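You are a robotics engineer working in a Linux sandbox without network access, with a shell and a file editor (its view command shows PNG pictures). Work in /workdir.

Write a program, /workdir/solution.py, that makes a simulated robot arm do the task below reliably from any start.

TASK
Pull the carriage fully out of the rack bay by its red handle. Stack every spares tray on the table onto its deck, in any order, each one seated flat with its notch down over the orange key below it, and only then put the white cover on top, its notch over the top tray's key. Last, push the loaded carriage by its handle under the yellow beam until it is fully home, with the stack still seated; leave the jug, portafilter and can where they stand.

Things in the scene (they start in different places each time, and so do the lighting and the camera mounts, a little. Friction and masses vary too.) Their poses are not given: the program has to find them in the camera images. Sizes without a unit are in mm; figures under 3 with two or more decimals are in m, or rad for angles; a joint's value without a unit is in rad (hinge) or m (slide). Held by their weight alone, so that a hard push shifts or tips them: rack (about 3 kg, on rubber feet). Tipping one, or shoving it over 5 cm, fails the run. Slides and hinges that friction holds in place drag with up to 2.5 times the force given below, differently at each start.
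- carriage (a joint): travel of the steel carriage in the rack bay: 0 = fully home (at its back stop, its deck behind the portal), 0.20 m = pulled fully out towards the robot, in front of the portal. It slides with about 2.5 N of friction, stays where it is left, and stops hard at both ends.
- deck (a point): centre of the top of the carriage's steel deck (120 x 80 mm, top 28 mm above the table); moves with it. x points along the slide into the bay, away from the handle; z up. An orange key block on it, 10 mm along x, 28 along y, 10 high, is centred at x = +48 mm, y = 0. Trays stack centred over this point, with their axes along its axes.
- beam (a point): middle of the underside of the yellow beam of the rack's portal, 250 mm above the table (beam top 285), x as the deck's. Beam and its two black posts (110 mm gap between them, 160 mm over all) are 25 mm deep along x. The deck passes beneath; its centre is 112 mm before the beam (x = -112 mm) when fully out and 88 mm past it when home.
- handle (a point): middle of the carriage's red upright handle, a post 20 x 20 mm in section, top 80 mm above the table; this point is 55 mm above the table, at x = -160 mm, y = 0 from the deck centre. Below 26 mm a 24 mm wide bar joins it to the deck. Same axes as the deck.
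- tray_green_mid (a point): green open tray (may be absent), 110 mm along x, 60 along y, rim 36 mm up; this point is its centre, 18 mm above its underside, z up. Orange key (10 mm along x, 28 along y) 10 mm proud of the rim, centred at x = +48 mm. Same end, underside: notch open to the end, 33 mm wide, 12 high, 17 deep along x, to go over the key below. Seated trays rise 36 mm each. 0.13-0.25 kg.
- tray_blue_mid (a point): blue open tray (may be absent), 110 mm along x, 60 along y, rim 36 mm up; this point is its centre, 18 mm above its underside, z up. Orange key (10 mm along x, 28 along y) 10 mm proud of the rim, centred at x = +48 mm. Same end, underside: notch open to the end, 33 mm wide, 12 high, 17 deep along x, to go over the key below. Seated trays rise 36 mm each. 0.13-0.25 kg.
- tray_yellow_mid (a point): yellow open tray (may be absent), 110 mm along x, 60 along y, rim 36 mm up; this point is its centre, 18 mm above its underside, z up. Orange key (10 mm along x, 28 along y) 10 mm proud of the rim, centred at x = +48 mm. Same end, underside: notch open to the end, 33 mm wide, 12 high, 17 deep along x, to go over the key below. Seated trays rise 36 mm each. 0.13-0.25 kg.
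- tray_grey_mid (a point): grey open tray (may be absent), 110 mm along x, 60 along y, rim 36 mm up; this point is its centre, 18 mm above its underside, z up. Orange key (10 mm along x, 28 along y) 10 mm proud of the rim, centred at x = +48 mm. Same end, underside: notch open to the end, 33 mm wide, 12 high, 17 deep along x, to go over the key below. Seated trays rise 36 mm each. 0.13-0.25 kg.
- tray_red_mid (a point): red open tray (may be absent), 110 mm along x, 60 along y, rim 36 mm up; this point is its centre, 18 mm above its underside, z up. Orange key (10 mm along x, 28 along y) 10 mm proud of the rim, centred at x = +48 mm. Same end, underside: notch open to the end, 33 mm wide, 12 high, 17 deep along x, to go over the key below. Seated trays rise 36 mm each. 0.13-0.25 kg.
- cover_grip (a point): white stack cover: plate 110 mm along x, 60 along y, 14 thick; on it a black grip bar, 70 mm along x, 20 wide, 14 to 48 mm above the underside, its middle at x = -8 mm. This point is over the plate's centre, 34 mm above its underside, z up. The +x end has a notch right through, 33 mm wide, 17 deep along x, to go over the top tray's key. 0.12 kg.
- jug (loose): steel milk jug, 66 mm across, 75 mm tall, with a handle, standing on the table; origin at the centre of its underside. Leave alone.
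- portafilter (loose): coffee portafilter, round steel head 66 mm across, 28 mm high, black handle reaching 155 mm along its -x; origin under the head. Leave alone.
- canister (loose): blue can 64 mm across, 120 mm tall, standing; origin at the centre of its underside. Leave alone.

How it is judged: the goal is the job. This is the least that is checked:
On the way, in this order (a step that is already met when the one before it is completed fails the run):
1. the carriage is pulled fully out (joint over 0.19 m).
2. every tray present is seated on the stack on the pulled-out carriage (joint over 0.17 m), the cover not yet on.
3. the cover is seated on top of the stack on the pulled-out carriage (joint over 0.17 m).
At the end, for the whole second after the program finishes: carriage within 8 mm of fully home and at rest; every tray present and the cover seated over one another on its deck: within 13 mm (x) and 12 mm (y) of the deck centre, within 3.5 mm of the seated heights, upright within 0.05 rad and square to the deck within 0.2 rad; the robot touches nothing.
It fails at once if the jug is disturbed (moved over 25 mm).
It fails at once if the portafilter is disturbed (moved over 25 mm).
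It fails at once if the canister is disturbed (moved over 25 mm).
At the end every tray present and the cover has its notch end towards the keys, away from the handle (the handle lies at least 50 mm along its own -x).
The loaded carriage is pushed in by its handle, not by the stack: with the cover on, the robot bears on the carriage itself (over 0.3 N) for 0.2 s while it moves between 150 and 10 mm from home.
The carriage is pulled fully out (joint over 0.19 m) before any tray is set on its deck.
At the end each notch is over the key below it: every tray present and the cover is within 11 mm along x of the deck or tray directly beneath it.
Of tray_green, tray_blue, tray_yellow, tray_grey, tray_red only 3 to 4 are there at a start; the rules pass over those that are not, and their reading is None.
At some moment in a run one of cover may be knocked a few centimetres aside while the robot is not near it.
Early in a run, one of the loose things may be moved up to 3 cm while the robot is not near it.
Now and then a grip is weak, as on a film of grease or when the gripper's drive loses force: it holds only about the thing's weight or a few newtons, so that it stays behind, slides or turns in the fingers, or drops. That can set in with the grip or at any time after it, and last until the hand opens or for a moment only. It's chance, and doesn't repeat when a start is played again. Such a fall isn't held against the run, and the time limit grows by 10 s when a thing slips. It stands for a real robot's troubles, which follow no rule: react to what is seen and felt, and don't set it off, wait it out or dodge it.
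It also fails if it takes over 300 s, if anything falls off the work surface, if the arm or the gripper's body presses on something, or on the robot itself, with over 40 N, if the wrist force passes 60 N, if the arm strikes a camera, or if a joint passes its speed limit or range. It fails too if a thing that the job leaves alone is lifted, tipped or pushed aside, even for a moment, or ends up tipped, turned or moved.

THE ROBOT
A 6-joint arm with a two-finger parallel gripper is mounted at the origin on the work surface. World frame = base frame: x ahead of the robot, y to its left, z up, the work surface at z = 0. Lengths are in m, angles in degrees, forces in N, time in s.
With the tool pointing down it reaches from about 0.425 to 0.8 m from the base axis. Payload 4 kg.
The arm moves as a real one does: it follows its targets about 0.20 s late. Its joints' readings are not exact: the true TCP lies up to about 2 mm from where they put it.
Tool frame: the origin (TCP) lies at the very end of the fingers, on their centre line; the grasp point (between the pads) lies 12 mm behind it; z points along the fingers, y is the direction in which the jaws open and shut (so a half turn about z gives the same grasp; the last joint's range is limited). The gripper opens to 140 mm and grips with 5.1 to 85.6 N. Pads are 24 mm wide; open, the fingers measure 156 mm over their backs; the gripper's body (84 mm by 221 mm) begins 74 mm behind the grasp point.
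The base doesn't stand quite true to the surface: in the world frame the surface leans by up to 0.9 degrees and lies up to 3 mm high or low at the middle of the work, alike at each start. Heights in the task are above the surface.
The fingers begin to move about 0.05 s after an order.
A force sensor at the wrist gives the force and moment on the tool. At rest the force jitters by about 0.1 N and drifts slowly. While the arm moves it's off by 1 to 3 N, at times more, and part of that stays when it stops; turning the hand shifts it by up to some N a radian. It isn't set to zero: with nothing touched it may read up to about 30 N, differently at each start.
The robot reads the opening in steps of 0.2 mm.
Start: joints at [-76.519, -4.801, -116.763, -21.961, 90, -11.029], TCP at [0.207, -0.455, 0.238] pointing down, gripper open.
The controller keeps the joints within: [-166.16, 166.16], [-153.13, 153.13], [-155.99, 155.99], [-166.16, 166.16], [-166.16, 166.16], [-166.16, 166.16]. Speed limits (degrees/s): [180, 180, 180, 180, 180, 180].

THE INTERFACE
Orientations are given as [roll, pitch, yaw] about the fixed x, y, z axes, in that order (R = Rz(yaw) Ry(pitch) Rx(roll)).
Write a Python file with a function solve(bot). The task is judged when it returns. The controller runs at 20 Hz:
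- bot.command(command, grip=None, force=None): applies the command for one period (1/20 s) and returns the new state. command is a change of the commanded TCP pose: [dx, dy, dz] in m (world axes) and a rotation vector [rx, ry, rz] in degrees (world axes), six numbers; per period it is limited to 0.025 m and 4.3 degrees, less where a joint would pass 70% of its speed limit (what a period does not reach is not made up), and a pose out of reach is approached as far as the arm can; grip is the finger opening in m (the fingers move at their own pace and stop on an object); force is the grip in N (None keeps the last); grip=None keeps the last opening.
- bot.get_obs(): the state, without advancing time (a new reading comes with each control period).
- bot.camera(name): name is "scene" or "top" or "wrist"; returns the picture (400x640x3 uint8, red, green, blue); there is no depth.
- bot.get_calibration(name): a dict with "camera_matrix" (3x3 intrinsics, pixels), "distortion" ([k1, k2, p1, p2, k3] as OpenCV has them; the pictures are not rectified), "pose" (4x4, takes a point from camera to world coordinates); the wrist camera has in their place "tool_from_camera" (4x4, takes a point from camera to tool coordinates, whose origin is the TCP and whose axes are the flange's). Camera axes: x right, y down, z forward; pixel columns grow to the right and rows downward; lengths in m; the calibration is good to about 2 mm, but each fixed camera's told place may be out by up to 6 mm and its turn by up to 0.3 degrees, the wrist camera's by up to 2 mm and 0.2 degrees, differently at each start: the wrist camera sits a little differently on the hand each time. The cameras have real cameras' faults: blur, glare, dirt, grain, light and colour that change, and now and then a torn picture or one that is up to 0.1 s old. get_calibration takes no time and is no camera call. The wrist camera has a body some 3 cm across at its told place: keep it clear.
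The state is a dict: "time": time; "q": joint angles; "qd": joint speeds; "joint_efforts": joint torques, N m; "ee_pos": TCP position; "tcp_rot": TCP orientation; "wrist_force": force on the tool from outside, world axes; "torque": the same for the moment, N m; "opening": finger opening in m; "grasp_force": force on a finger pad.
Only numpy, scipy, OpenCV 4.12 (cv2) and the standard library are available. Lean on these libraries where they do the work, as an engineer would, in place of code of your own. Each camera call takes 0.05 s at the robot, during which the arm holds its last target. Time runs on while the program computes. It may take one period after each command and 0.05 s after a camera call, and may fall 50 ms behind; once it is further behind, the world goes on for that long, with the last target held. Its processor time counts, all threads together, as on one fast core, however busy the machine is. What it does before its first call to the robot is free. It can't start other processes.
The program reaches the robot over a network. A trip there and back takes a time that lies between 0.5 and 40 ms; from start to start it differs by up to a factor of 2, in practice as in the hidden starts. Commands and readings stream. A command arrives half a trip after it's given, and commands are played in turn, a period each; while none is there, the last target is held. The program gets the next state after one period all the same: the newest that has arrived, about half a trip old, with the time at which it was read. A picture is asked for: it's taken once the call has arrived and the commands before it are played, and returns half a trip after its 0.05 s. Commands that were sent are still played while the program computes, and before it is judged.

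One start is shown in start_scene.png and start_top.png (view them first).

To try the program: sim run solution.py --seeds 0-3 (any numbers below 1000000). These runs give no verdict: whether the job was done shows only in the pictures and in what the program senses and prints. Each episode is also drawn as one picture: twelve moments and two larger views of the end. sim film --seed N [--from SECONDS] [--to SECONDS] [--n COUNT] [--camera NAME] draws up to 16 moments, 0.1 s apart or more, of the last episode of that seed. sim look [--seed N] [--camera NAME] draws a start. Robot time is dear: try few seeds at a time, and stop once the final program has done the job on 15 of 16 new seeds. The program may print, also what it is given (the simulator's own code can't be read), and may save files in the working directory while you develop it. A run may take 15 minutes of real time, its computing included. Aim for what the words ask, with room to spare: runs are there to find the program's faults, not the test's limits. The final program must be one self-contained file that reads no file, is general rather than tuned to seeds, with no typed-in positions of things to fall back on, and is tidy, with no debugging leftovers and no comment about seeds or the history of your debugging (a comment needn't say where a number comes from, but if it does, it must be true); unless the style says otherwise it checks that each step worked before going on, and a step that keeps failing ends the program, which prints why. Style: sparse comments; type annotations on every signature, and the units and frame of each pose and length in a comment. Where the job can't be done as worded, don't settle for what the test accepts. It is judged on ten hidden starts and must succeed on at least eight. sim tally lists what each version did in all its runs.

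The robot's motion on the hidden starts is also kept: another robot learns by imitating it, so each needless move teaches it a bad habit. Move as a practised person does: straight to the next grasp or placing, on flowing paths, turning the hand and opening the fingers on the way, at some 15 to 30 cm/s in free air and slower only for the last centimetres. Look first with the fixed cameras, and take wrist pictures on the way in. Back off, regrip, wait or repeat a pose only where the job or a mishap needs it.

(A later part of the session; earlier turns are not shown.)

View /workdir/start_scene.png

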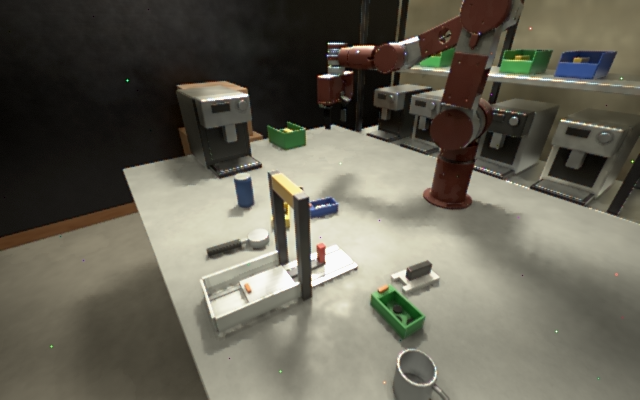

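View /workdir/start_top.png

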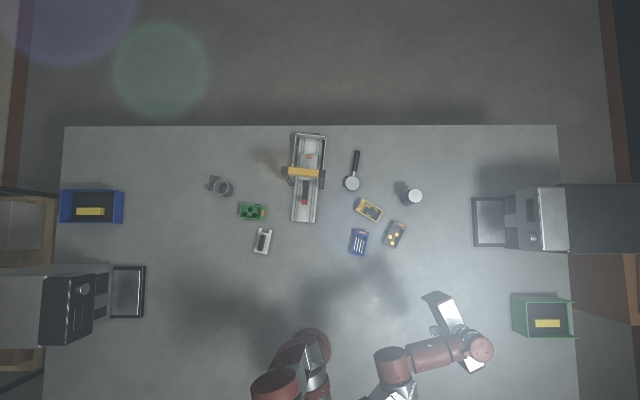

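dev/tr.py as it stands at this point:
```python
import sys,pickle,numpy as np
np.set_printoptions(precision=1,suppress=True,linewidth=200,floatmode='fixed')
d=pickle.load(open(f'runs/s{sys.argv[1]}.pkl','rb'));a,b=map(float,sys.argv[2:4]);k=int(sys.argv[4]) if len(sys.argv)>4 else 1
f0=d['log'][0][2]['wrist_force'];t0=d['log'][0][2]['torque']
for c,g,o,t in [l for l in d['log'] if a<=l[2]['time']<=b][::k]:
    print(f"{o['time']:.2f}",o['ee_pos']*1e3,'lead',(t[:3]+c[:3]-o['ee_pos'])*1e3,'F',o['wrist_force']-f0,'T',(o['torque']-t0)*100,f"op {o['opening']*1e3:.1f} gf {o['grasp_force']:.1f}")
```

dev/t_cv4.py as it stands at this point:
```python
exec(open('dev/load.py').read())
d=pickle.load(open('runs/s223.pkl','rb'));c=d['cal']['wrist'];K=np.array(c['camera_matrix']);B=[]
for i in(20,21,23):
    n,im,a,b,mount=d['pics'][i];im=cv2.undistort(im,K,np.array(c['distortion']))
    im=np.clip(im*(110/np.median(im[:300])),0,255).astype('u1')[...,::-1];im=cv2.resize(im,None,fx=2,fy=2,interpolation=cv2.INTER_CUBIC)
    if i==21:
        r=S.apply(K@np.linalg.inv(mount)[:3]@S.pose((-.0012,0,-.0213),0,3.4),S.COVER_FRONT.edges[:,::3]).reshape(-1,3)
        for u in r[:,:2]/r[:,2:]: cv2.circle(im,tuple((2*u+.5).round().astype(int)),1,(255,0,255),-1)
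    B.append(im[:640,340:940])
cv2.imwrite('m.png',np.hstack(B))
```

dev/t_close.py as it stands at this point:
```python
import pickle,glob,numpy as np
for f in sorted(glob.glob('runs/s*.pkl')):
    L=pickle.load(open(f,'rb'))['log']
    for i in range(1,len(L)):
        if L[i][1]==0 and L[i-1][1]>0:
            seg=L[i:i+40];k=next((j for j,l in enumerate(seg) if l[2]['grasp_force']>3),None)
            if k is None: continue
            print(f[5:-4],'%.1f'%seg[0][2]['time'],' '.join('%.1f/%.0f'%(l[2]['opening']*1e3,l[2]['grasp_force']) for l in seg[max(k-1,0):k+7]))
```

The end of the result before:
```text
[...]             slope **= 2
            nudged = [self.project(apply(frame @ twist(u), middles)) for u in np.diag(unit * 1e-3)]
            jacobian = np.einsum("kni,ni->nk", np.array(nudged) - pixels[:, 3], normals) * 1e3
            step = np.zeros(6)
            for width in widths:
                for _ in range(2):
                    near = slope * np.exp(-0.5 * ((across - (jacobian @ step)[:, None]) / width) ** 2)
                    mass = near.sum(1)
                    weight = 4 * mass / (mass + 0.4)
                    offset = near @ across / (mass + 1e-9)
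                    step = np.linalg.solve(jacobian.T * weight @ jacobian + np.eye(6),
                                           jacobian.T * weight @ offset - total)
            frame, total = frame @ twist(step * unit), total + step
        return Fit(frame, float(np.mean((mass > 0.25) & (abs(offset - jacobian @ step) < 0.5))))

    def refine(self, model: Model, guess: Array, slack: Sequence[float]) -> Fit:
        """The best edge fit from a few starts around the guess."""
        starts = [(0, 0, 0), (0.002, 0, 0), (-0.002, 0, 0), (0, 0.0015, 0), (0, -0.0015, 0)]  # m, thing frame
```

```bash
cd /workdir && python3 dev/tr.py 226 24.6 26.4; python3 dev/tr.py 226 19.3 20.7 2; cat > dev/t_g.py <<'E'
exec(open('dev/load.py').read())
d=pickle.load(open('runs/s226.pkl','rb'));c=d['cal']['wrist'];K=np.array(c['camera_matrix']);B=[]
for i,ps in((12,S.pose((-.0011,0,-.0142),0,.8)),(16,S.pose((-.0004,0,-.0168),0,2.1)),(18,None)):
    n,im,a,b,mount=d['pics'][i];im=cv2.undistort(im,K,np.array(c['distortion']))
    im=np.clip(im*(110/np.median(im[:300])),0,255).astype('u1')[...,::-1];im=cv2.resize(im,None,fx=2,fy=2,interpolation=cv2.INTER_CUBIC)
    if ps is not None:
        r=S.apply(K@np.linalg.inv(mount)[:3]@ps,S.TRAYS['green'].edges[:,::3]).reshape(-1,3)
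        for u in r[:,:2]/r[:,2:]: cv2.circle(im,tuple((2*u+.5).round().astype(int)),1,(255,0,255),-1)
    B.append(im[:640,340:940])
cv2.imwrite('m.png',np.hstack(B))
E
python3 dev/t_g.py
```

View /workdir/m.png

```text
24.62 [544.8 140.8 124.9] lead [ -0.2 -61.2  29.7] F [-1.1 -1.1 -0.9] T [122.5  33.6  -0.3] op 59.9 gf 30.0
24.68 [543.6 127.8 134.3] lead [  6.3 -60.8  20.8] F [-0.6 -0.9 -1.2] T [120.0  29.0  -2.8] op 59.9 gf 30.0
24.73 [543.8 115.0 142.4] lead [ 12.7 -60.4  12.7] F [-1.2 -0.9 -0.5] T [118.3  24.2  -3.7] op 59.9 gf 30.0
24.77 [545.2 102.2 148.4] lead [ 19.3 -59.6   6.7] F [-0.8 -1.4 -0.5] T [115.7  17.3  -5.5] op 59.9 gf 30.0
24.82 [547.3  89.5 151.7] lead [ 25.5 -57.8   3.4] F [-0.2 -0.6 -1.5] T [112.9  18.2  -7.4] op 59.9 gf 30.0
24.88 [550.7  77.0 153.4] lead [ 29.7 -53.9   1.5] F [-0.9 -0.0 -2.3] T [109.5  14.9  -8.2] op 59.9 gf 30.0
24.93 [555.8  64.7 154.9] lead [ 30.4 -47.6  -0.5] F [-0.6 -0.2 -1.4] T [101.6  12.0 -10.1] op 59.9 gf 30.0
24.98 [562.4  52.9 156.1] lead [ 27.3 -39.2  -3.1] F [-0.0 -0.1 -1.0] T [ 97.1  -0.4 -11.6] op 59.9 gf 30.0
25.02 [569.2  42.1 156.5] lead [ 21.9 -29.8  -6.1] F [ 0.6 -0.7 -1.1] T [ 89.7  -7.3 -12.7] op 59.9 gf 30.0
25.07 [575.5  32.8 156.4] lead [ 16.0 -20.8  -9.5] F [ 0.3 -1.4 -1.3] T [ 83.4 -13.5 -13.8] op 59.9 gf 30.0
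25.12 [580.7  25.6 155.7] lead [ 10.7 -13.6 -18.0] F [ 0.9 -1.5 -1.8] T [ 80.6 -16.9 -15.2] op 59.9 gf 30.0
25.27 [589.0  15.4 147.8] lead [  2.4  -3.4 -14.1] F [ 1.9 -1.0 -1.2] T [ 87.6 -22.3 -15.0] op 59.9 gf 30.0
25.32 [588.9  14.4 143.0] lead [  2.4  -2.4 -11.6] F [ 0.4 -0.8 -2.9] T [ 88.8  -9.7 -15.3] op 59.9 gf 30.0
25.38 [589.2  13.9 139.8] lead [ 2.0 -1.9 -9.8] F [ 0.2 -0.5 -3.2] T [ 90.3  -4.4 -15.3] op 59.9 gf 30.0
25.43 [590.7  13.5 138.4] lead [ 0.5 -1.6 -9.4] F [ 0.4 -0.6 -1.9] T [ 92.4 -13.6 -15.6] op 59.9 gf 30.0
25.48 [591.7  13.1 136.9] lead [-0.6 -1.2 -9.9] F [ 0.9 -0.6 -1.3] T [ 91.1 -17.6 -14.7] op 59.9 gf 30.0
25.52 [591.7  12.9 134.6] lead [-0.6 -0.9 -9.6] F [ 0.5 -0.7 -2.0] T [ 91.1 -12.3 -15.6] op 59.9 gf 30.0
25.57 [591.4  12.8 132.4] lead [-0.2 -0.8 -9.3] F [ 0.2 -0.7 -2.4] T [ 91.1  -9.1 -15.4] op 59.9 gf 30.0
25.62 [591.4  12.7 130.5] lead [-0.3 -0.8 -9.5] F [ 0.3 -0.7 -2.0] T [ 92.3  -9.2 -14.6] op 59.9 gf 30.0
25.68 [591.6  12.6 128.9] lead [-0.5 -0.6 -9.4] F [ 0.5 -0.3 -1.5] T [ 92.1 -11.6 -15.2] op 59.9 gf 30.0
25.73 [591.7  12.4 127.1] lead [-0.6 -0.4 -8.7] F [ 0.5 -0.6 -1.6] T [ 91.9 -12.9 -15.2] op 59.9 gf 30.0
25.77 [591.7  12.3 125.0] lead [-0.6 -0.3 -7.6] F [ 0.2 -0.6 -1.9] T [ 92.3 -12.5 -14.9] op 59.9 gf 30.0
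25.82 [591.5  12.2 123.0] lead [-0.4 -0.3 -6.2] F [ 0.3 -0.4 -2.1] T [ 92.1 -11.0 -15.3] op 59.9 gf 30.0
25.88 [591.4  12.2 121.3] lead [-0.3 -0.2 -5.0] F [ 0.4 -0.5 -2.4] T [ 91.8 -10.5 -15.3] op 59.9 gf 30.0
25.93 [591.8  12.1 120.5] lead [-0.7 -0.1 -4.8] F [-0.9 -0.3  1.7] T [ 87.8  -8.4 -15.3] op 59.9 gf 30.0
25.98 [592.6  12.0 120.4] lead [-0.8  0.1  0.1] F [-0.0 -0.3  2.1] T [ 88.3 -15.7 -15.2] op 59.9 gf 30.0
26.12 [591.4  12.1 117.9] lead [0.4 0.0 2.6] F [-0.1 -0.5 -1.3] T [ 91.9  -6.5 -15.1] op 73.7 gf 0.0
26.26 [591.8  12.0 119.5] lead [0.0 0.0 1.5] F [ 0.4 -0.4 -0.1] T [ 91.6 -11.6 -15.1] op 87.2 gf 0.0
26.31 [592.0  12.0 120.0] lead [-0.2  0.0  3.2] F [ 0.3 -0.5  0.1] T [ 91.4 -13.4 -15.5] op 87.7 gf 0.0
26.36 [592.1  12.1 120.3] lead [-0.3 -0.3  7.7] F [ 0.3 -0.4 -0.1] T [ 92.7 -12.6 -15.5] op 87.9 gf 0.0
19.30 [593.9 -19.2 120.6] lead [-2.8 30.8 -5.4] F [ 0.9  0.2 -3.3] T [112.7  -4.5 -14.4] op 59.9 gf 30.0
19.40 [592.7  -1.6 119.9] lead [ -1.6  13.6 -17.5] F [ 0.2  1.0 -2.9] T [112.5  -8.2 -15.6] op 59.9 gf 30.0
19.59 [591.9  10.2 110.3] lead [ -0.4   1.8 -15.6] F [ 0.7 -0.6 -2.6] T [ 97.2 -10.0 -15.8] op 59.9 gf 30.0
19.69 [591.2  11.1 103.4] lead [  0.7   0.9 -12.4] F [ 0.1 -0.6 -3.0] T [ 93.9  -7.6 -15.3] op 59.9 gf 30.0
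19.79 [592.0  11.2  98.0] lead [ -0.2   0.8 -11.0] F [ 1.1 -0.5 -2.6] T [ 91.5 -12.3 -15.8] op 59.9 gf 30.0
19.89 [591.9  11.4  92.9] lead [-0.1  0.6 -9.9] F [ 0.2 -0.4 -2.4] T [ 92.6  -9.9 -15.0] op 59.9 gf 30.0
19.99 [592.4  11.6  89.0] lead [-0.5  0.5 -8.7] F [ 0.4 -0.3 -2.4] T [ 91.5 -11.6 -15.6] op 59.9 gf 30.0
20.09 [592.3  11.8  85.1] lead [-0.5  0.2 -6.3] F [-0.1 -0.3 -2.7] T [ 92.1 -10.6 -15.2] op 59.9 gf 30.0
20.19 [592.1  11.9  81.9] lead [-0.3  0.1 -4.4] F [ 0.2 -0.4 -2.7] T [ 92.1 -10.5 -15.8] op 59.9 gf 30.0
20.29 [592.3  12.0  80.2] lead [-0.5  0.0 -3.8] F [ 0.3 -0.4 -2.4] T [ 91.5 -10.3 -15.8] op 59.9 gf 30.0
20.39 [592.4  12.0  78.8] lead [-0.6  0.0 -3.6] F [ 0.3 -0.3 -2.5] T [ 91.4 -10.0 -15.9] op 59.9 gf 30.0
20.49 [592.4  12.0  77.5] lead [-0.6 -0.0 -3.5] F [-0.3 -0.2 -1.3] T [ 91.6  -3.8 -15.7] op 59.9 gf 30.0
20.59 [593.3  11.9  77.4] lead [-1.5  0.1 -4.6] F [-0.9 -0.0  2.6] T [ 83.9  19.4 -17.5] op 59.9 gf 30.0
```

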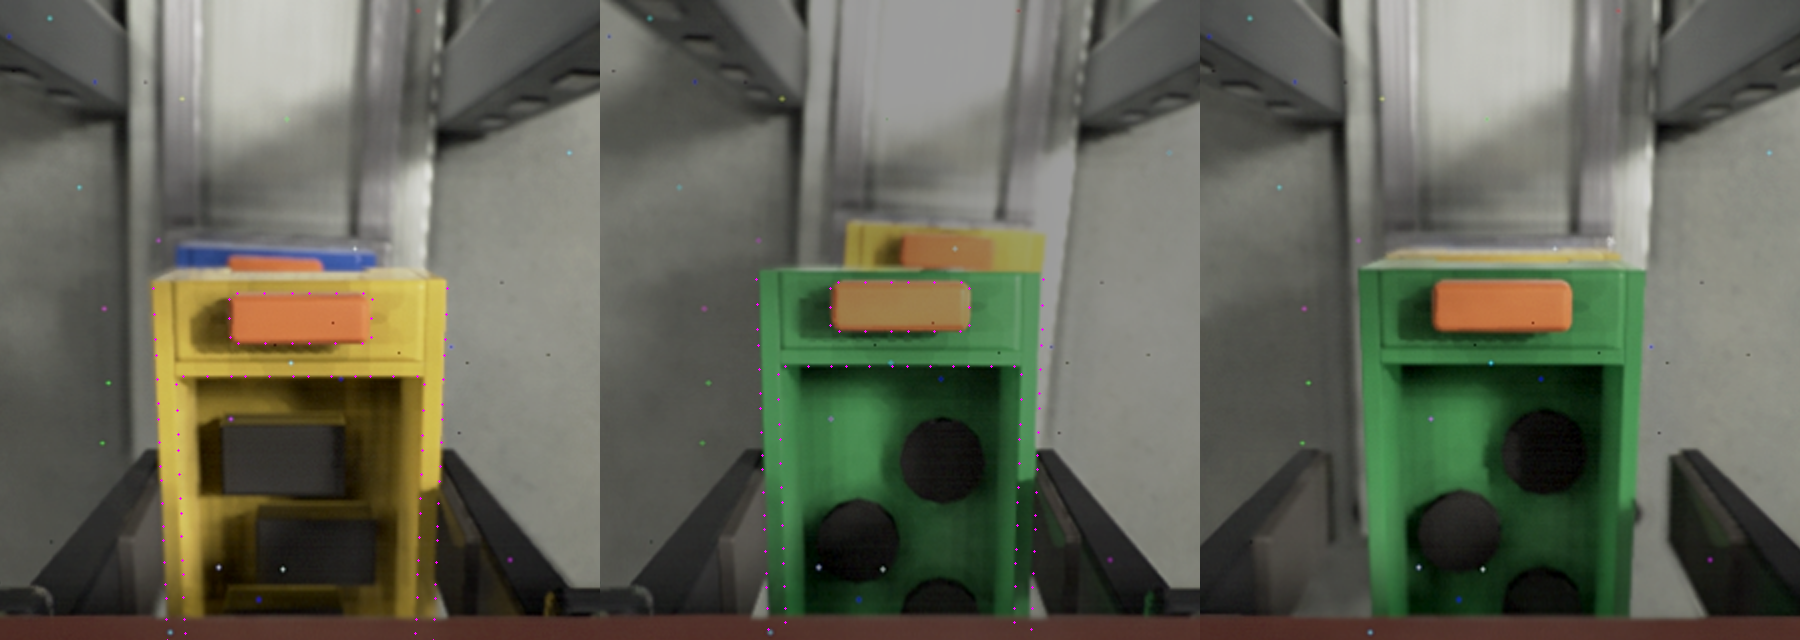

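```bash
cd /workdir && cat > dev/t_alias.py <<'E'
exec(open('dev/load.py').read())
import re
KEY={n:S.Model([(48,0,10,28,46,tuple(np.array(S.ORANGE)/m.body))],(),0.8) for n,m in S.TRAYS.items()}
Z=np.zeros((1,3));R=[]
def cases():
  for f in sorted(glob.glob('runs/s*.pkl')):
    d=pickle.load(open(f,'rb'));c=d['cal']['wrist'];K=np.array(c['camera_matrix']);txt=open(f[:-3]+'txt').read()
    def und(p): return cv2.undistort(cv2.medianBlur(p[1],3),K,np.array(c['distortion']))
    for m in re.finditer(r"([\d.]+) see_held \['(\w+)'\] -> \(([\d.-]+) ([\d.-]+) ([\d.-]+) \| r([\d.-]+) p([\d.-]+)",txt):
        t=float(m[1]);p=[p for p in d['pics'] if p[0]=='wrist' and abs(p[2]['time']-t)<.12 and p[2]['opening']<.061]
        if not p or m[2]=='cover': continue
        p=p[-1];v=S.View(und(p),K,p[4],302)
        yield 'held',f[5:-4],m[2],v,S.pose((float(m[3])/1e3,0,float(m[5])/1e3),0,float(m[7])),(3,.6,3,.3,2,.3)
    for m in re.finditer(r"pic(\d+) refine \['(\w+)'\].*\n.* see_at \[\] -> \(",txt):
        if m[2] not in S.TRAYS: continue
        i=int(m[1]);ft=[x for x in d['fits'] if x[0]==i and x[1]=='refine'][0]
        yield 'seat',f[5:-4],m[2],view(d,i,ft[5])[0],ft[3],(3, 1.5, 1.1, 0.6, 1.6, 1.5)
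if __name__=='__main__':
  for kind,s,n,v,p,sl in cases():
    if v.dark: continue
    o=[]
    for dx in(0,.009,-.009):
        f=v.align(S.TRAYS[n],p@S.pose((dx,0,0)),sl);e=(np.linalg.inv(p)@f.pose)[0,3]*1e3
        o+=[e,f.score,v.best(S.TRAYS[n],4,[f.pose],Z).score,v.best(KEY[n],4,[f.pose],Z).score]
    xs=np.arange(-14,15)/1e3;k=v.scores(KEY[n],4,np.array([p]),np.outer(xs,p[:3,0]))[0];w=v.scores(S.TRAYS[n],4,np.array([p]),np.outer(xs,p[:3,0]))[0]
    print(kind,'%5s %6s'%(s,n),' | '.join('%5.1f e%.2f c%.2f k%5.2f'%tuple(o[i:i+4]) for i in(0,4,8)),' keypeak %3.0f whole %3.0f'%(xs[k.argmax()]*1e3,xs[w.argmax()]*1e3))
E
python3 dev/t_alias.py
```

```text
held    s1   blue   0.3 e0.71 c0.50 k 0.56 |   9.0 e0.47 c0.23 k 0.21 | -10.4 e0.53 c0.13 k-0.20  keypeak   0 whole   1
held    s1    red  -0.3 e0.66 c0.57 k 0.27 |   9.8 e0.39 c0.44 k-0.10 | -10.0 e0.53 c0.34 k-0.20  keypeak   0 whole   1
seat    s1   grey   0.3 e0.66 c0.58 k 0.76 |   6.6 e0.50 c0.23 k-0.03 |  -9.5 e0.26 c0.30 k-0.25  keypeak   1 whole  -2
seat    s1 yellow   0.2 e0.79 c0.62 k 0.48 |   9.2 e0.40 c0.53 k 0.03 | -11.3 e0.41 c0.50 k-0.05  keypeak   0 whole   0
seat    s1    red  -0.1 e0.58 c0.68 k 0.15 |   9.8 e0.38 c0.51 k 0.18 | -10.1 e0.53 c0.43 k-0.28  keypeak  11 whole   0
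held   s11   blue  -0.1 e0.84 c0.57 k 0.82 |   6.2 e0.47 c0.31 k 0.03 | -10.2 e0.50 c0.29 k-0.22  keypeak   0 whole   0
held   s11   blue  -0.2 e0.84 c0.55 k 0.57 |   7.3 e0.53 c0.32 k 0.15 | -10.5 e0.50 c0.24 k-0.33  keypeak   1 whole   0
held   s11  green  -0.3 e0.68 c0.61 k 0.85 |   6.1 e0.60 c0.41 k-0.05 | -10.7 e0.47 c0.45 k-0.06  keypeak   0 whole  -1
held   s11  green  -0.2 e0.76 c0.55 k 0.52 |   6.1 e0.40 c0.39 k 0.12 |  -9.3 e0.47 c0.45 k-0.15  keypeak   1 whole  -1
held   s11 yellow  -0.3 e0.82 c0.52 k 0.59 |   8.5 e0.42 c0.44 k 0.03 | -11.0 e0.47 c0.38 k-0.08  keypeak   1 whole   1
held   s11 yellow   0.1 e0.89 c0.52 k 0.47 |   8.7 e0.47 c0.47 k 0.11 | -10.8 e0.53 c0.41 k-0.11  keypeak   0 whole  -2
held   s11    red  -0.0 e0.92 c0.57 k 0.20 |  10.4 e0.47 c0.46 k 0.08 | -10.1 e0.50 c0.31 k-0.22  keypeak   1 whole   2
held   s11    red   0.0 e0.74 c0.52 k 0.07 |   5.6 e0.38 c0.53 k 0.08 | -10.2 e0.50 c0.31 k-0.26  keypeak  12 whole   2
seat   s11   blue   0.3 e0.82 c0.61 k 0.69 |   7.5 e0.47 c0.37 k 0.12 |  -9.5 e0.53 c0.29 k-0.28  keypeak   1 whole   0
seat   s11  green   0.3 e0.79 c0.68 k 0.67 |  10.4 e0.40 c0.38 k-0.05 |  -9.9 e0.39 c0.54 k-0.22  keypeak   0 whole  -1
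seat   s11 yellow   0.1 e0.84 c0.66 k 0.60 |   8.4 e0.50 c0.57 k-0.02 | -10.5 e0.56 c0.56 k-0.10  keypeak   1 whole   0
seat   s11    red  -0.1 e0.42 c0.69 k 0.07 |  10.1 e0.40 c0.55 k 0.12 |  -9.9 e0.44 c0.45 k-0.26  keypeak  13 whole   1
held   s20   grey  -1.2 e0.66 c0.51 k 0.60 |   7.8 e0.28 c0.15 k 0.21 |  -8.8 e0.33 c0.30 k-0.23  keypeak   2 whole  -2
held   s20 yellow   0.2 e0.89 c0.46 k 0.53 |   8.3 e0.47 c0.43 k-0.05 |  -7.6 e0.44 c0.25 k 0.08  keypeak  -1 whole   2
held   s20 yellow   0.5 e0.87 c0.45 k 0.58 |   8.1 e0.45 c0.44 k-0.06 | -10.7 e0.47 c0.28 k-0.02  keypeak   1 whole   2
held   s20    red  -0.1 e0.50 c0.53 k-0.06 |   1.9 e0.17 c0.54 k 0.22 | -10.1 e0.47 c0.31 k-0.09  keypeak  12 whole   2
seat   s20   grey   0.3 e0.68 c0.57 k 0.78 |   8.8 e0.55 c0.17 k-0.01 |  -9.8 e0.39 c0.39 k-0.27  keypeak   1 whole  -2
seat   s20 yellow   0.4 e0.87 c0.61 k 0.47 |   8.5 e0.45 c0.56 k-0.10 | -10.1 e0.41 c0.40 k 0.09  keypeak  -2 whole   1
seat   s20    red   0.2 e0.53 c0.58 k-0.25 |  11.0 e0.50 c0.49 k 0.27 | -10.8 e0.58 c0.36 k-0.01  keypeak  12 whole   1
held   s21 yellow  -0.1 e0.87 c0.45 k 0.18 |   6.3 e0.50 c0.46 k-0.14 |  -9.4 e0.41 c0.22 k 0.07  keypeak  -5 whole   3
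held   s21 yellow  -0.0 e0.89 c0.47 k 0.23 |   6.7 e0.58 c0.50 k-0.14 |  -7.8 e0.47 c0.26 k 0.22  keypeak  -5 whole   3
held   s21  green   0.1 e0.58 c0.50 k 0.62 |   9.9 e0.39 c0.27 k 0.07 |  -9.8 e0.62 c0.27 k-0.09  keypeak   0 whole   0
held   s21  green  -0.2 e0.67 c0.43 k 0.69 |   7.1 e0.26 c0.27 k 0.22 |  -7.6 e0.38 c0.30 k-0.20  keypeak   0 whole   0
held   s21    red  -0.0 e0.66 c0.41 k-0.20 |   6.1 e0.47 c0.45 k 0.00 |  -9.7 e0.47 c0.22 k-0.03  keypeak  12 whole   7
seat   s21 yellow   0.0 e0.89 c0.48 k 0.17 |   6.8 e0.28 c0.49 k-0.17 |  -7.4 e0.44 c0.27 k 0.11  keypeak  -5 whole   3
seat   s21  green   0.2 e0.71 c0.52 k 0.69 |   7.7 e0.47 c0.33 k 0.06 |  -9.6 e0.44 c0.30 k-0.13  keypeak  -1 whole   0
seat   s21    red  -0.2 e0.79 c0.22 k-0.41 |  10.4 e0.49 c0.28 k 0.16 |  -9.1 e0.47 c0.13 k 0.07  keypeak  13 whole  13
held  s211   blue  -0.2 e0.82 c0.68 k 0.70 |   8.9 e0.58 c0.31 k 0.14 | -10.0 e0.47 c0.36 k-0.29  keypeak   0 whole  -1
held  s211   grey  -0.1 e0.71 c0.55 k 0.64 |   6.5 e0.47 c0.17 k 0.09 | -11.4 e0.41 c0.38 k-0.27  keypeak   0 whole  -3
held  s211    red   0.1 e0.82 c0.67 k 0.28 |   6.5 e0.55 c0.57 k 0.12 | -10.2 e0.50 c0.40 k-0.32  keypeak   2 whole   0
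held  s211  green  -0.2 e0.76 c0.66 k 0.64 |  11.4 e0.37 c0.39 k 0.22 |  -9.5 e0.47 c0.44 k-0.23  keypeak  -1 whole   0
seat  s211   blue  -0.0 e0.87 c0.75 k 0.83 |   5.5 e0.39 c0.46 k 0.13 |  -9.7 e0.50 c0.48 k-0.27  keypeak   0 whole   0
seat  s211   grey   0.0 e0.74 c0.63 k 0.81 |   7.9 e0.57 c0.17 k-0.05 | -10.8 e0.44 c0.46 k-0.25  keypeak   0 whole  -3
seat  s211    red   0.2 e0.61 c0.72 k 0.24 |   6.9 e0.53 c0.60 k 0.14 |  -9.9 e0.50 c0.48 k-0.31  keypeak   2 whole   0
seat  s211  green   0.2 e0.76 c0.76 k 0.76 |   8.2 e0.40 c0.47 k 0.07 |  -9.8 e0.44 c0.54 k-0.22  keypeak   0 whole   0
held   s22    red  -0.1 e0.89 c0.54 k 0.32 |   8.6 e0.53 c0.48 k 0.09 |  -9.1 e0.47 c0.27 k-0.08  keypeak   2 whole   2
held   s22    red  -0.2 e0.74 c0.47 k 0.15 |   9.7 e0.47 c0.45 k 0.07 | -10.3 e0.47 c0.24 k 0.03  keypeak   2 whole   2
held   s22   grey  -0.1 e0.72 c0.49 k 0.88 |   5.7 e0.39 c0.11 k 0.03 | -10.1 e0.38 c0.30 k-0.29  keypeak   0 whole  -3
held   s22   grey  -0.2 e0.75 c0.62 k 0.77 |   4.2 e0.24 c0.34 k 0.20 |  -9.4 e0.50 c0.35 k-0.32  keypeak   1 whole  -2
held   s22   blue  -0.2 e0.76 c0.53 k 0.60 |   7.8 e0.55 c0.31 k 0.17 | -10.7 e0.50 c0.36 k-0.05  keypeak   0 whole   0
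held   s22   blue  -0.0 e0.68 c0.58 k 0.69 |   9.1 e0.45 c0.27 k 0.06 |  -7.3 e0.42 c0.37 k-0.00  keypeak   0 whole   0
held   s22  green  -0.2 e0.84 c0.48 k 0.65 |   6.8 e0.50 c0.31 k 0.07 |  -9.3 e0.44 c0.35 k-0.09  keypeak   1 whole   0
held   s22  green  -0.5 e0.79 c0.51 k 0.62 |   8.7 e0.48 c0.28 k-0.03 |  -9.3 e0.39 c0.38 k-0.11  keypeak   1 whole   0
seat   s22    red   0.1 e0.82 c0.46 k 0.22 |  10.2 e0.42 c0.43 k 0.07 |  -9.9 e0.44 c0.27 k 0.00  keypeak   1 whole   2
seat   s22   grey   0.1 e0.63 c0.63 k 0.87 |   8.7 e0.37 c0.14 k 0.03 |  -6.1 e0.35 c0.46 k-0.26  keypeak   0 whole  -3
seat   s22   blue   0.0 e0.66 c0.53 k 0.68 |  10.1 e0.50 c0.21 k 0.03 |  -4.9 e0.27 c0.22 k-0.01  keypeak   0 whole   0
seat   s22  green   0.0 e0.76 c0.54 k 0.68 |   7.9 e0.43 c0.33 k 0.04 |  -9.6 e0.42 c0.40 k-0.13  keypeak   0 whole   0
held  s221   grey  -0.1 e0.74 c0.54 k 0.82 |   3.5 e0.29 c0.28 k 0.08 | -10.7 e0.41 c0.35 k-0.24  keypeak   0 whole  -3
held  s221    red  -0.2 e0.76 c0.57 k 0.37 |   7.1 e0.57 c0.43 k-0.06 |  -8.7 e0.50 c0.50 k-0.03  keypeak  -1 whole  -1
held  s221   blue  -0.0 e0.76 c0.61 k 0.73 |   8.0 e0.55 c0.29 k 0.09 | -10.0 e0.53 c0.35 k-0.32  keypeak  -1 whole   0
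seat  s221   grey  -0.0 e0.68 c0.67 k 0.87 |   5.6 e0.53 c0.32 k-0.15 |  -8.2 e0.32 c0.48 k-0.25  keypeak   0 whole  -2
seat  s221    red  -0.1 e0.89 c0.65 k 0.32 |   9.1 e0.53 c0.44 k 0.01 |  -7.8 e0.44 c0.55 k-0.31  keypeak   2 whole  -1
seat  s221   blue  -0.0 e0.79 c0.75 k 0.82 |   9.9 e0.47 c0.34 k-0.08 |  -9.9 e0.56 c0.47 k-0.30  keypeak   0 whole   0
held  s223 yellow  -0.2 e0.84 c0.66 k 0.44 |   7.1 e0.47 c0.59 k 0.18 | -11.4 e0.50 c0.52 k-0.15  keypeak   3 whole   0
held  s223   blue  -0.1 e0.74 c0.60 k 0.72 |   7.4 e0.60 c0.29 k 0.09 | -10.2 e0.41 c0.33 k-0.25  keypeak   0 whole   0
held  s223   grey   0.1 e0.61 c0.53 k 0.80 |  11.4 e0.65 c0.05 k-0.11 |  -9.9 e0.38 c0.39 k-0.19  keypeak   0 whole  -2
seat  s223 yellow   0.0 e0.92 c0.75 k 0.39 |   7.2 e0.60 c0.69 k 0.14 | -10.7 e0.56 c0.62 k-0.14  keypeak   3 whole   1
seat  s223   blue   0.1 e0.79 c0.66 k 0.82 |   6.3 e0.57 c0.35 k 0.01 | -10.0 e0.50 c0.42 k-0.25  keypeak   0 whole   0
seat  s223   grey   0.1 e0.74 c0.67 k 0.86 |   9.1 e0.55 c0.21 k-0.07 | -10.3 e0.53 c0.51 k-0.19  keypeak   0 whole  -2
held  s226   blue  -0.2 e0.84 c0.67 k 0.82 |   9.3 e0.47 c0.29 k 0.12 |  -9.8 e0.50 c0.36 k-0.32  keypeak   0 whole   0
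held  s226 yellow  -0.2 e0.89 c0.72 k 0.33 |   6.6 e0.45 c0.60 k 0.03 | -10.8 e0.50 c0.58 k-0.03  keypeak   0 whole   0
held  s226  green  -0.2 e0.82 c0.68 k 0.65 |  10.8 e0.43 c0.47 k 0.32 | -10.5 e0.44 c0.56 k-0.22  keypeak  -1 whole   0
seat  s226   blue  -0.1 e0.89 c0.73 k 0.84 |   8.2 e0.42 c0.37 k 0.09 |  -9.4 e0.44 c0.43 k-0.30  keypeak   0 whole   0
seat  s226 yellow  -0.1 e0.89 c0.73 k 0.44 |   6.8 e0.45 c0.61 k-0.07 | -10.5 e0.50 c0.60 k-0.03  keypeak   0 whole  -1
seat  s226  green  -0.1 e0.89 c0.76 k 0.83 |  10.0 e0.44 c0.45 k 0.10 | -10.0 e0.42 c0.56 k-0.24  keypeak   0 whole  -1
held   s23  green  -0.3 e0.47 c0.73 k 0.84 |   6.9 e0.50 c0.46 k 0.17 | -10.4 e0.44 c0.52 k-0.18  keypeak  -1 whole  -1
held   s23 yellow  -0.3 e0.86 c0.62 k 0.53 |   5.2 e0.42 c0.57 k-0.09 | -11.0 e0.53 c0.50 k 0.04  keypeak   1 whole   0
held   s23    red  -0.2 e0.87 c0.65 k 0.19 |   9.0 e0.50 c0.50 k 0.36 | -10.0 e0.56 c0.43 k-0.29  keypeak  14 whole   0
seat   s23  green  -0.2 e0.61 c0.80 k 0.82 |   4.8 e0.26 c0.57 k 0.08 |  -9.3 e0.50 c0.64 k-0.11  keypeak  -1 whole  -1
seat   s23 yellow  -0.6 e0.72 c0.79 k 0.22 |   6.6 e0.42 c0.71 k-0.12 |  -7.6 e0.44 c0.77 k 0.09  keypeak  -1 whole  -2
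seat   s23    red   0.2 e0.66 c0.68 k 0.20 |  11.3 e0.48 c0.42 k 0.33 |  -9.9 e0.53 c0.54 k-0.32  keypeak  13 whole  -1
held    s3   grey   0.3 e0.68 c0.55 k 0.79 |   5.0 e0.38 c0.22 k-0.04 | -10.6 e0.50 c0.41 k-0.25  keypeak   0 whole  -3
held    s3  green  -0.1 e0.84 c0.67 k 0.72 |   8.3 e0.50 c0.44 k 0.14 |  -9.8 e0.44 c0.47 k-0.24  keypeak   0 whole   0
held    s3 yellow  -0.4 e0.84 c0.64 k 0.30 |  10.5 e0.40 c0.59 k 0.06 |  -7.7 e0.50 c0.59 k 0.02  keypeak   1 whole   1
held    s3   blue  -0.2 e0.84 c0.65 k 0.64 |   5.2 e0.39 c0.41 k 0.16 |  -9.9 e0.47 c0.39 k-0.29  keypeak  -1 whole   0
seat    s3   grey   0.1 e0.74 c0.59 k 0.78 |  12.8 e0.50 c0.06 k-0.17 |  -9.7 e0.33 c0.44 k-0.22  keypeak   0 whole  -3
seat    s3  green   0.1 e0.84 c0.72 k 0.73 |   9.9 e0.42 c0.43 k-0.02 | -10.1 e0.47 c0.53 k-0.25  keypeak   0 whole  -1
seat    s3 yellow   0.1 e0.84 c0.66 k 0.37 |   9.4 e0.50 c0.59 k-0.09 | -10.7 e0.53 c0.51 k 0.06  keypeak   3 whole   1
seat    s3   blue   0.1 e0.87 c0.76 k 0.68 |   7.3 e0.32 c0.44 k 0.09 |  -9.5 e0.50 c0.44 k-0.28  keypeak   0 whole   0
held   s30 yellow   0.1 e0.82 c0.66 k 0.44 |   8.1 e0.50 c0.58 k 0.15 | -10.7 e0.47 c0.55 k-0.15  keypeak   2 whole   0
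held   s30   blue   0.2 e0.71 c0.58 k 0.71 |   7.7 e0.47 c0.29 k 0.14 | -10.6 e0.47 c0.31 k-0.31  keypeak  -1 whole   0
held   s30    red  -2.1 e0.82 c0.58 k 0.31 |   8.5 e0.36 c0.41 k-0.04 | -12.1 e0.67 c0.48 k-0.06  keypeak   0 whole  -1
seat   s30 yellow   0.1 e0.89 c0.77 k 0.48 |   6.1 e0.38 c0.69 k 0.13 | -10.1 e0.53 c0.67 k-0.16  keypeak   2 whole  -1
seat   s30   blue   0.3 e0.79 c0.73 k 0.81 |   7.5 e0.55 c0.40 k 0.03 | -10.1 e0.42 c0.45 k-0.27  keypeak   0 whole   0
seat   s30    red  -0.1 e0.66 c0.71 k 0.40 |   9.7 e0.44 c0.52 k 0.23 |  -9.8 e0.47 c0.55 k-0.12  keypeak   0 whole   0
held   s31 yellow   0.2 e0.66 c0.56 k 0.26 |   5.7 e0.65 c0.50 k 0.21 |  -9.2 e0.61 c0.48 k-0.08  keypeak   4 whole   1
seat   s31   grey  -0.4 e0.58 c0.60 k 0.67 |   4.9 e0.44 c0.32 k 0.06 |  -8.3 e0.38 c0.46 k-0.16  keypeak   0 whole  -3
seat   s31   blue   0.3 e0.66 c0.65 k 0.53 |   9.6 e0.45 c0.37 k 0.14 |  -9.8 e0.50 c0.29 k-0.44  keypeak   2 whole   1
seat   s31 yellow   0.1 e0.71 c0.67 k 0.29 |   5.6 e0.62 c0.59 k 0.06 | -11.0 e0.56 c0.59 k-0.05  keypeak   3 whole  -1
seat   s31    red  -0.0 e0.47 c0.54 k-0.22 |   7.7 e0.64 c0.65 k 0.03 |  -9.3 e0.59 c0.33 k-0.23  keypeak  14 whole   5
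held   s32 yellow  -0.1 e0.82 c0.52 k 0.16 |   7.3 e0.42 c0.52 k 0.16 |  -5.2 e0.31 c0.34 k-0.08  keypeak   5 whole   4
held   s32  green   0.3 e0.79 c0.55 k 0.69 |   9.0 e0.62 c0.35 k 0.10 | -10.0 e0.44 c0.31 k-0.25  keypeak   0 whole   1
held   s32   blue  -0.2 e0.71 c0.61 k 0.77 |   4.8 e0.21 c0.34 k 0.09 | -10.9 e0.47 c0.25 k-0.33  keypeak   0 whole   0
seat   s32 yellow  -0.2 e0.87 c0.66 k 0.17 |   7.3 e0.37 c0.64 k 0.13 |  -7.5 e0.44 c0.52 k-0.07  keypeak   4 whole   4
seat   s32  green   0.1 e0.76 c0.72 k 0.79 |   8.9 e0.47 c0.48 k 0.04 |  -9.8 e0.39 c0.50 k-0.24  keypeak   0 whole   0
seat   s32   blue   0.0 e0.84 c0.65 k 0.75 |   7.6 e0.61 c0.31 k 0.05 | -10.0 e0.47 c0.31 k-0.32  keypeak   0 whole   0
held   s33 yellow   0.1 e0.89 c0.49 k 0.57 |   4.6 e0.32 c0.44 k 0.18 | -11.9 e0.56 c0.36 k-0.08  keypeak   0 whole   1
held   s33    red   1.2 e0.66 c0.60 k 0.26 |   8.7 e0.40 c0.48 k 0.23 | -10.6 e0.56 c0.38 k-0.26  keypeak   0 whole   1
held   s33   grey   0.1 e0.71 c0.28 k 0.63 |   9.2 e0.51 c-0.01 k 0.22 | -11.8 e0.53 c0.12 k-0.22  keypeak   0 whole  -2
seat   s33 yellow   0.2 e1.00 c0.62 k 0.56 |   8.6 e0.38 c0.54 k 0.14 |  -9.4 e0.53 c0.53 k-0.07  keypeak   1 whole   0
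seat   s33    red   1.0 e0.61 c0.71 k 0.34 |  11.2 e0.40 c0.51 k 0.15 |  -9.3 e0.53 c0.51 k-0.25  keypeak   3 whole   0
seat   s33   grey   0.0 e0.71 c0.51 k 0.72 |   6.2 e0.42 c0.15 k 0.08 | -10.9 e0.41 c0.28 k-0.19  keypeak   0 whole  -2
held    s4  green   0.7 e0.84 c0.67 k 0.87 |   6.6 e0.50 c0.42 k 0.01 | -10.0 e0.59 c0.43 k-0.23  keypeak   0 whole   0
held    s4  green   1.0 e0.79 c0.71 k 0.82 |   9.4 e0.45 c0.44 k-0.04 |  -9.8 e0.44 c0.51 k-0.19  keypeak  -1 whole   0
held    s4    red   0.9 e0.61 c0.61 k 0.32 |  11.3 e0.45 c0.42 k 0.12 |  -8.9 e0.47 c0.35 k-0.23  keypeak   1 whole   1
held    s4    red   1.2 e0.71 c0.60 k 0.28 |  11.9 e0.40 c0.40 k 0.11 |  -8.2 e0.50 c0.46 k-0.01  keypeak  -1 whole   0
held    s4   grey   0.9 e0.71 c0.53 k 0.88 |   7.4 e0.55 c0.11 k-0.17 | -11.4 e0.42 c0.21 k-0.33  keypeak   0 whole  -1
held    s4   grey   0.8 e0.76 c0.55 k 0.82 |   9.4 e0.45 c0.06 k-0.05 | -10.2 e0.39 c0.33 k-0.20  keypeak   0 whole  -2
held    s6   blue   0.7 e0.84 c0.67 k 0.79 |   6.1 e0.55 c0.37 k 0.04 |  -9.3 e0.56 c0.36 k-0.13  keypeak  -1 whole   0
held    s6   blue   0.8 e0.68 c0.67 k 0.76 |   7.0 e0.47 c0.37 k 0.07 |  -9.6 e0.50 c0.35 k-0.19  keypeak  -1 whole   0
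held    s6  green   0.5 e0.84 c0.65 k 0.83 |   9.8 e0.53 c0.33 k-0.11 | -10.1 e0.56 c0.43 k-0.05  keypeak   0 whole   0
held    s6  green   0.9 e0.68 c0.58 k 0.79 |   5.1 e0.45 c0.39 k 0.08 |  -8.9 e0.47 c0.39 k-0.03  keypeak  -1 whole   0
held    s6 yellow   1.2 e0.82 c0.64 k 0.40 |  10.8 e0.45 c0.55 k-0.04 | -10.7 e0.53 c0.51 k-0.04  keypeak  -1 whole   0
held    s6 yellow  -0.3 e0.84 c0.55 k 0.36 |   7.1 e0.45 c0.45 k-0.01 | -14.0 e0.41 c0.45 k-0.10  keypeak   1 whole  -1
held    s6    red   0.6 e0.69 c0.61 k 0.24 |  10.7 e0.57 c0.48 k-0.01 | -10.6 e0.50 c0.38 k-0.14  keypeak  -1 whole   1
held    s6    red   1.6 e0.59 c0.59 k 0.18 |  12.5 e0.53 c0.41 k 0.17 |  -8.7 e0.53 c0.37 k-0.13  keypeak  14 whole   0
held    s8  green   0.3 e0.79 c0.64 k 0.68 |   7.0 e0.42 c0.37 k 0.14 | -10.0 e0.44 c0.40 k-0.24  keypeak   0 whole   0
held    s8 yellow  -0.0 e0.82 c0.64 k 0.59 |   7.8 e0.47 c0.58 k 0.24 | -11.4 e0.50 c0.52 k-0.03  keypeak   1 whole   0
held    s8   blue  -0.1 e0.76 c0.64 k 0.69 |   9.2 e0.62 c0.31 k 0.17 | -10.6 e0.42 c0.31 k-0.32  keypeak  -1 whole   0
seat    s8  green   0.2 e0.76 c0.70 k 0.70 |   8.5 e0.40 c0.43 k 0.07 |  -9.7 e0.38 c0.52 k-0.18  keypeak   1 whole   0
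seat    s8 yellow   2.2 e0.42 c0.70 k 0.57 |  11.9 e0.38 c0.58 k-0.16 | -11.9 e0.39 c0.64 k-0.06  keypeak   1 whole  -1
seat    s8   blue   0.1 e0.74 c0.75 k 0.76 |  10.8 e0.40 c0.37 k 0.03 | -10.7 e0.44 c0.41 k-0.34  keypeak   0 whole   0
held    s9  green   0.6 e0.79 c0.43 k 0.76 |   7.1 e0.51 c0.20 k-0.05 |  -9.7 e0.68 c0.20 k-0.27  keypeak   1 whole   0
held    s9  green   1.3 e0.76 c0.61 k 0.69 |   9.6 e0.45 c0.33 k 0.07 |  -9.8 e0.50 c0.34 k-0.29  keypeak   0 whole   0
held    s9    red  -0.4 e0.87 c0.58 k 0.25 |   7.2 e0.42 c0.52 k 0.04 |  -6.8 e0.44 c0.35 k-0.17  keypeak   0 whole   1
held    s9    red   1.0 e0.74 c0.50 k 0.18 |   6.8 e0.46 c0.44 k-0.06 |  -9.4 e0.44 c0.29 k-0.25  keypeak  -1 whole   1
held    s9   blue   0.2 e0.68 c0.42 k 0.82 |   6.5 e0.47 c0.13 k-0.05 |  -9.7 e0.56 c0.12 k-0.11  keypeak   0 whole   0
held    s9   blue   0.6 e0.71 c0.56 k 0.70 |   6.0 e0.40 c0.30 k 0.05 | -10.1 e0.44 c0.23 k-0.33  keypeak  -1 whole   0
```

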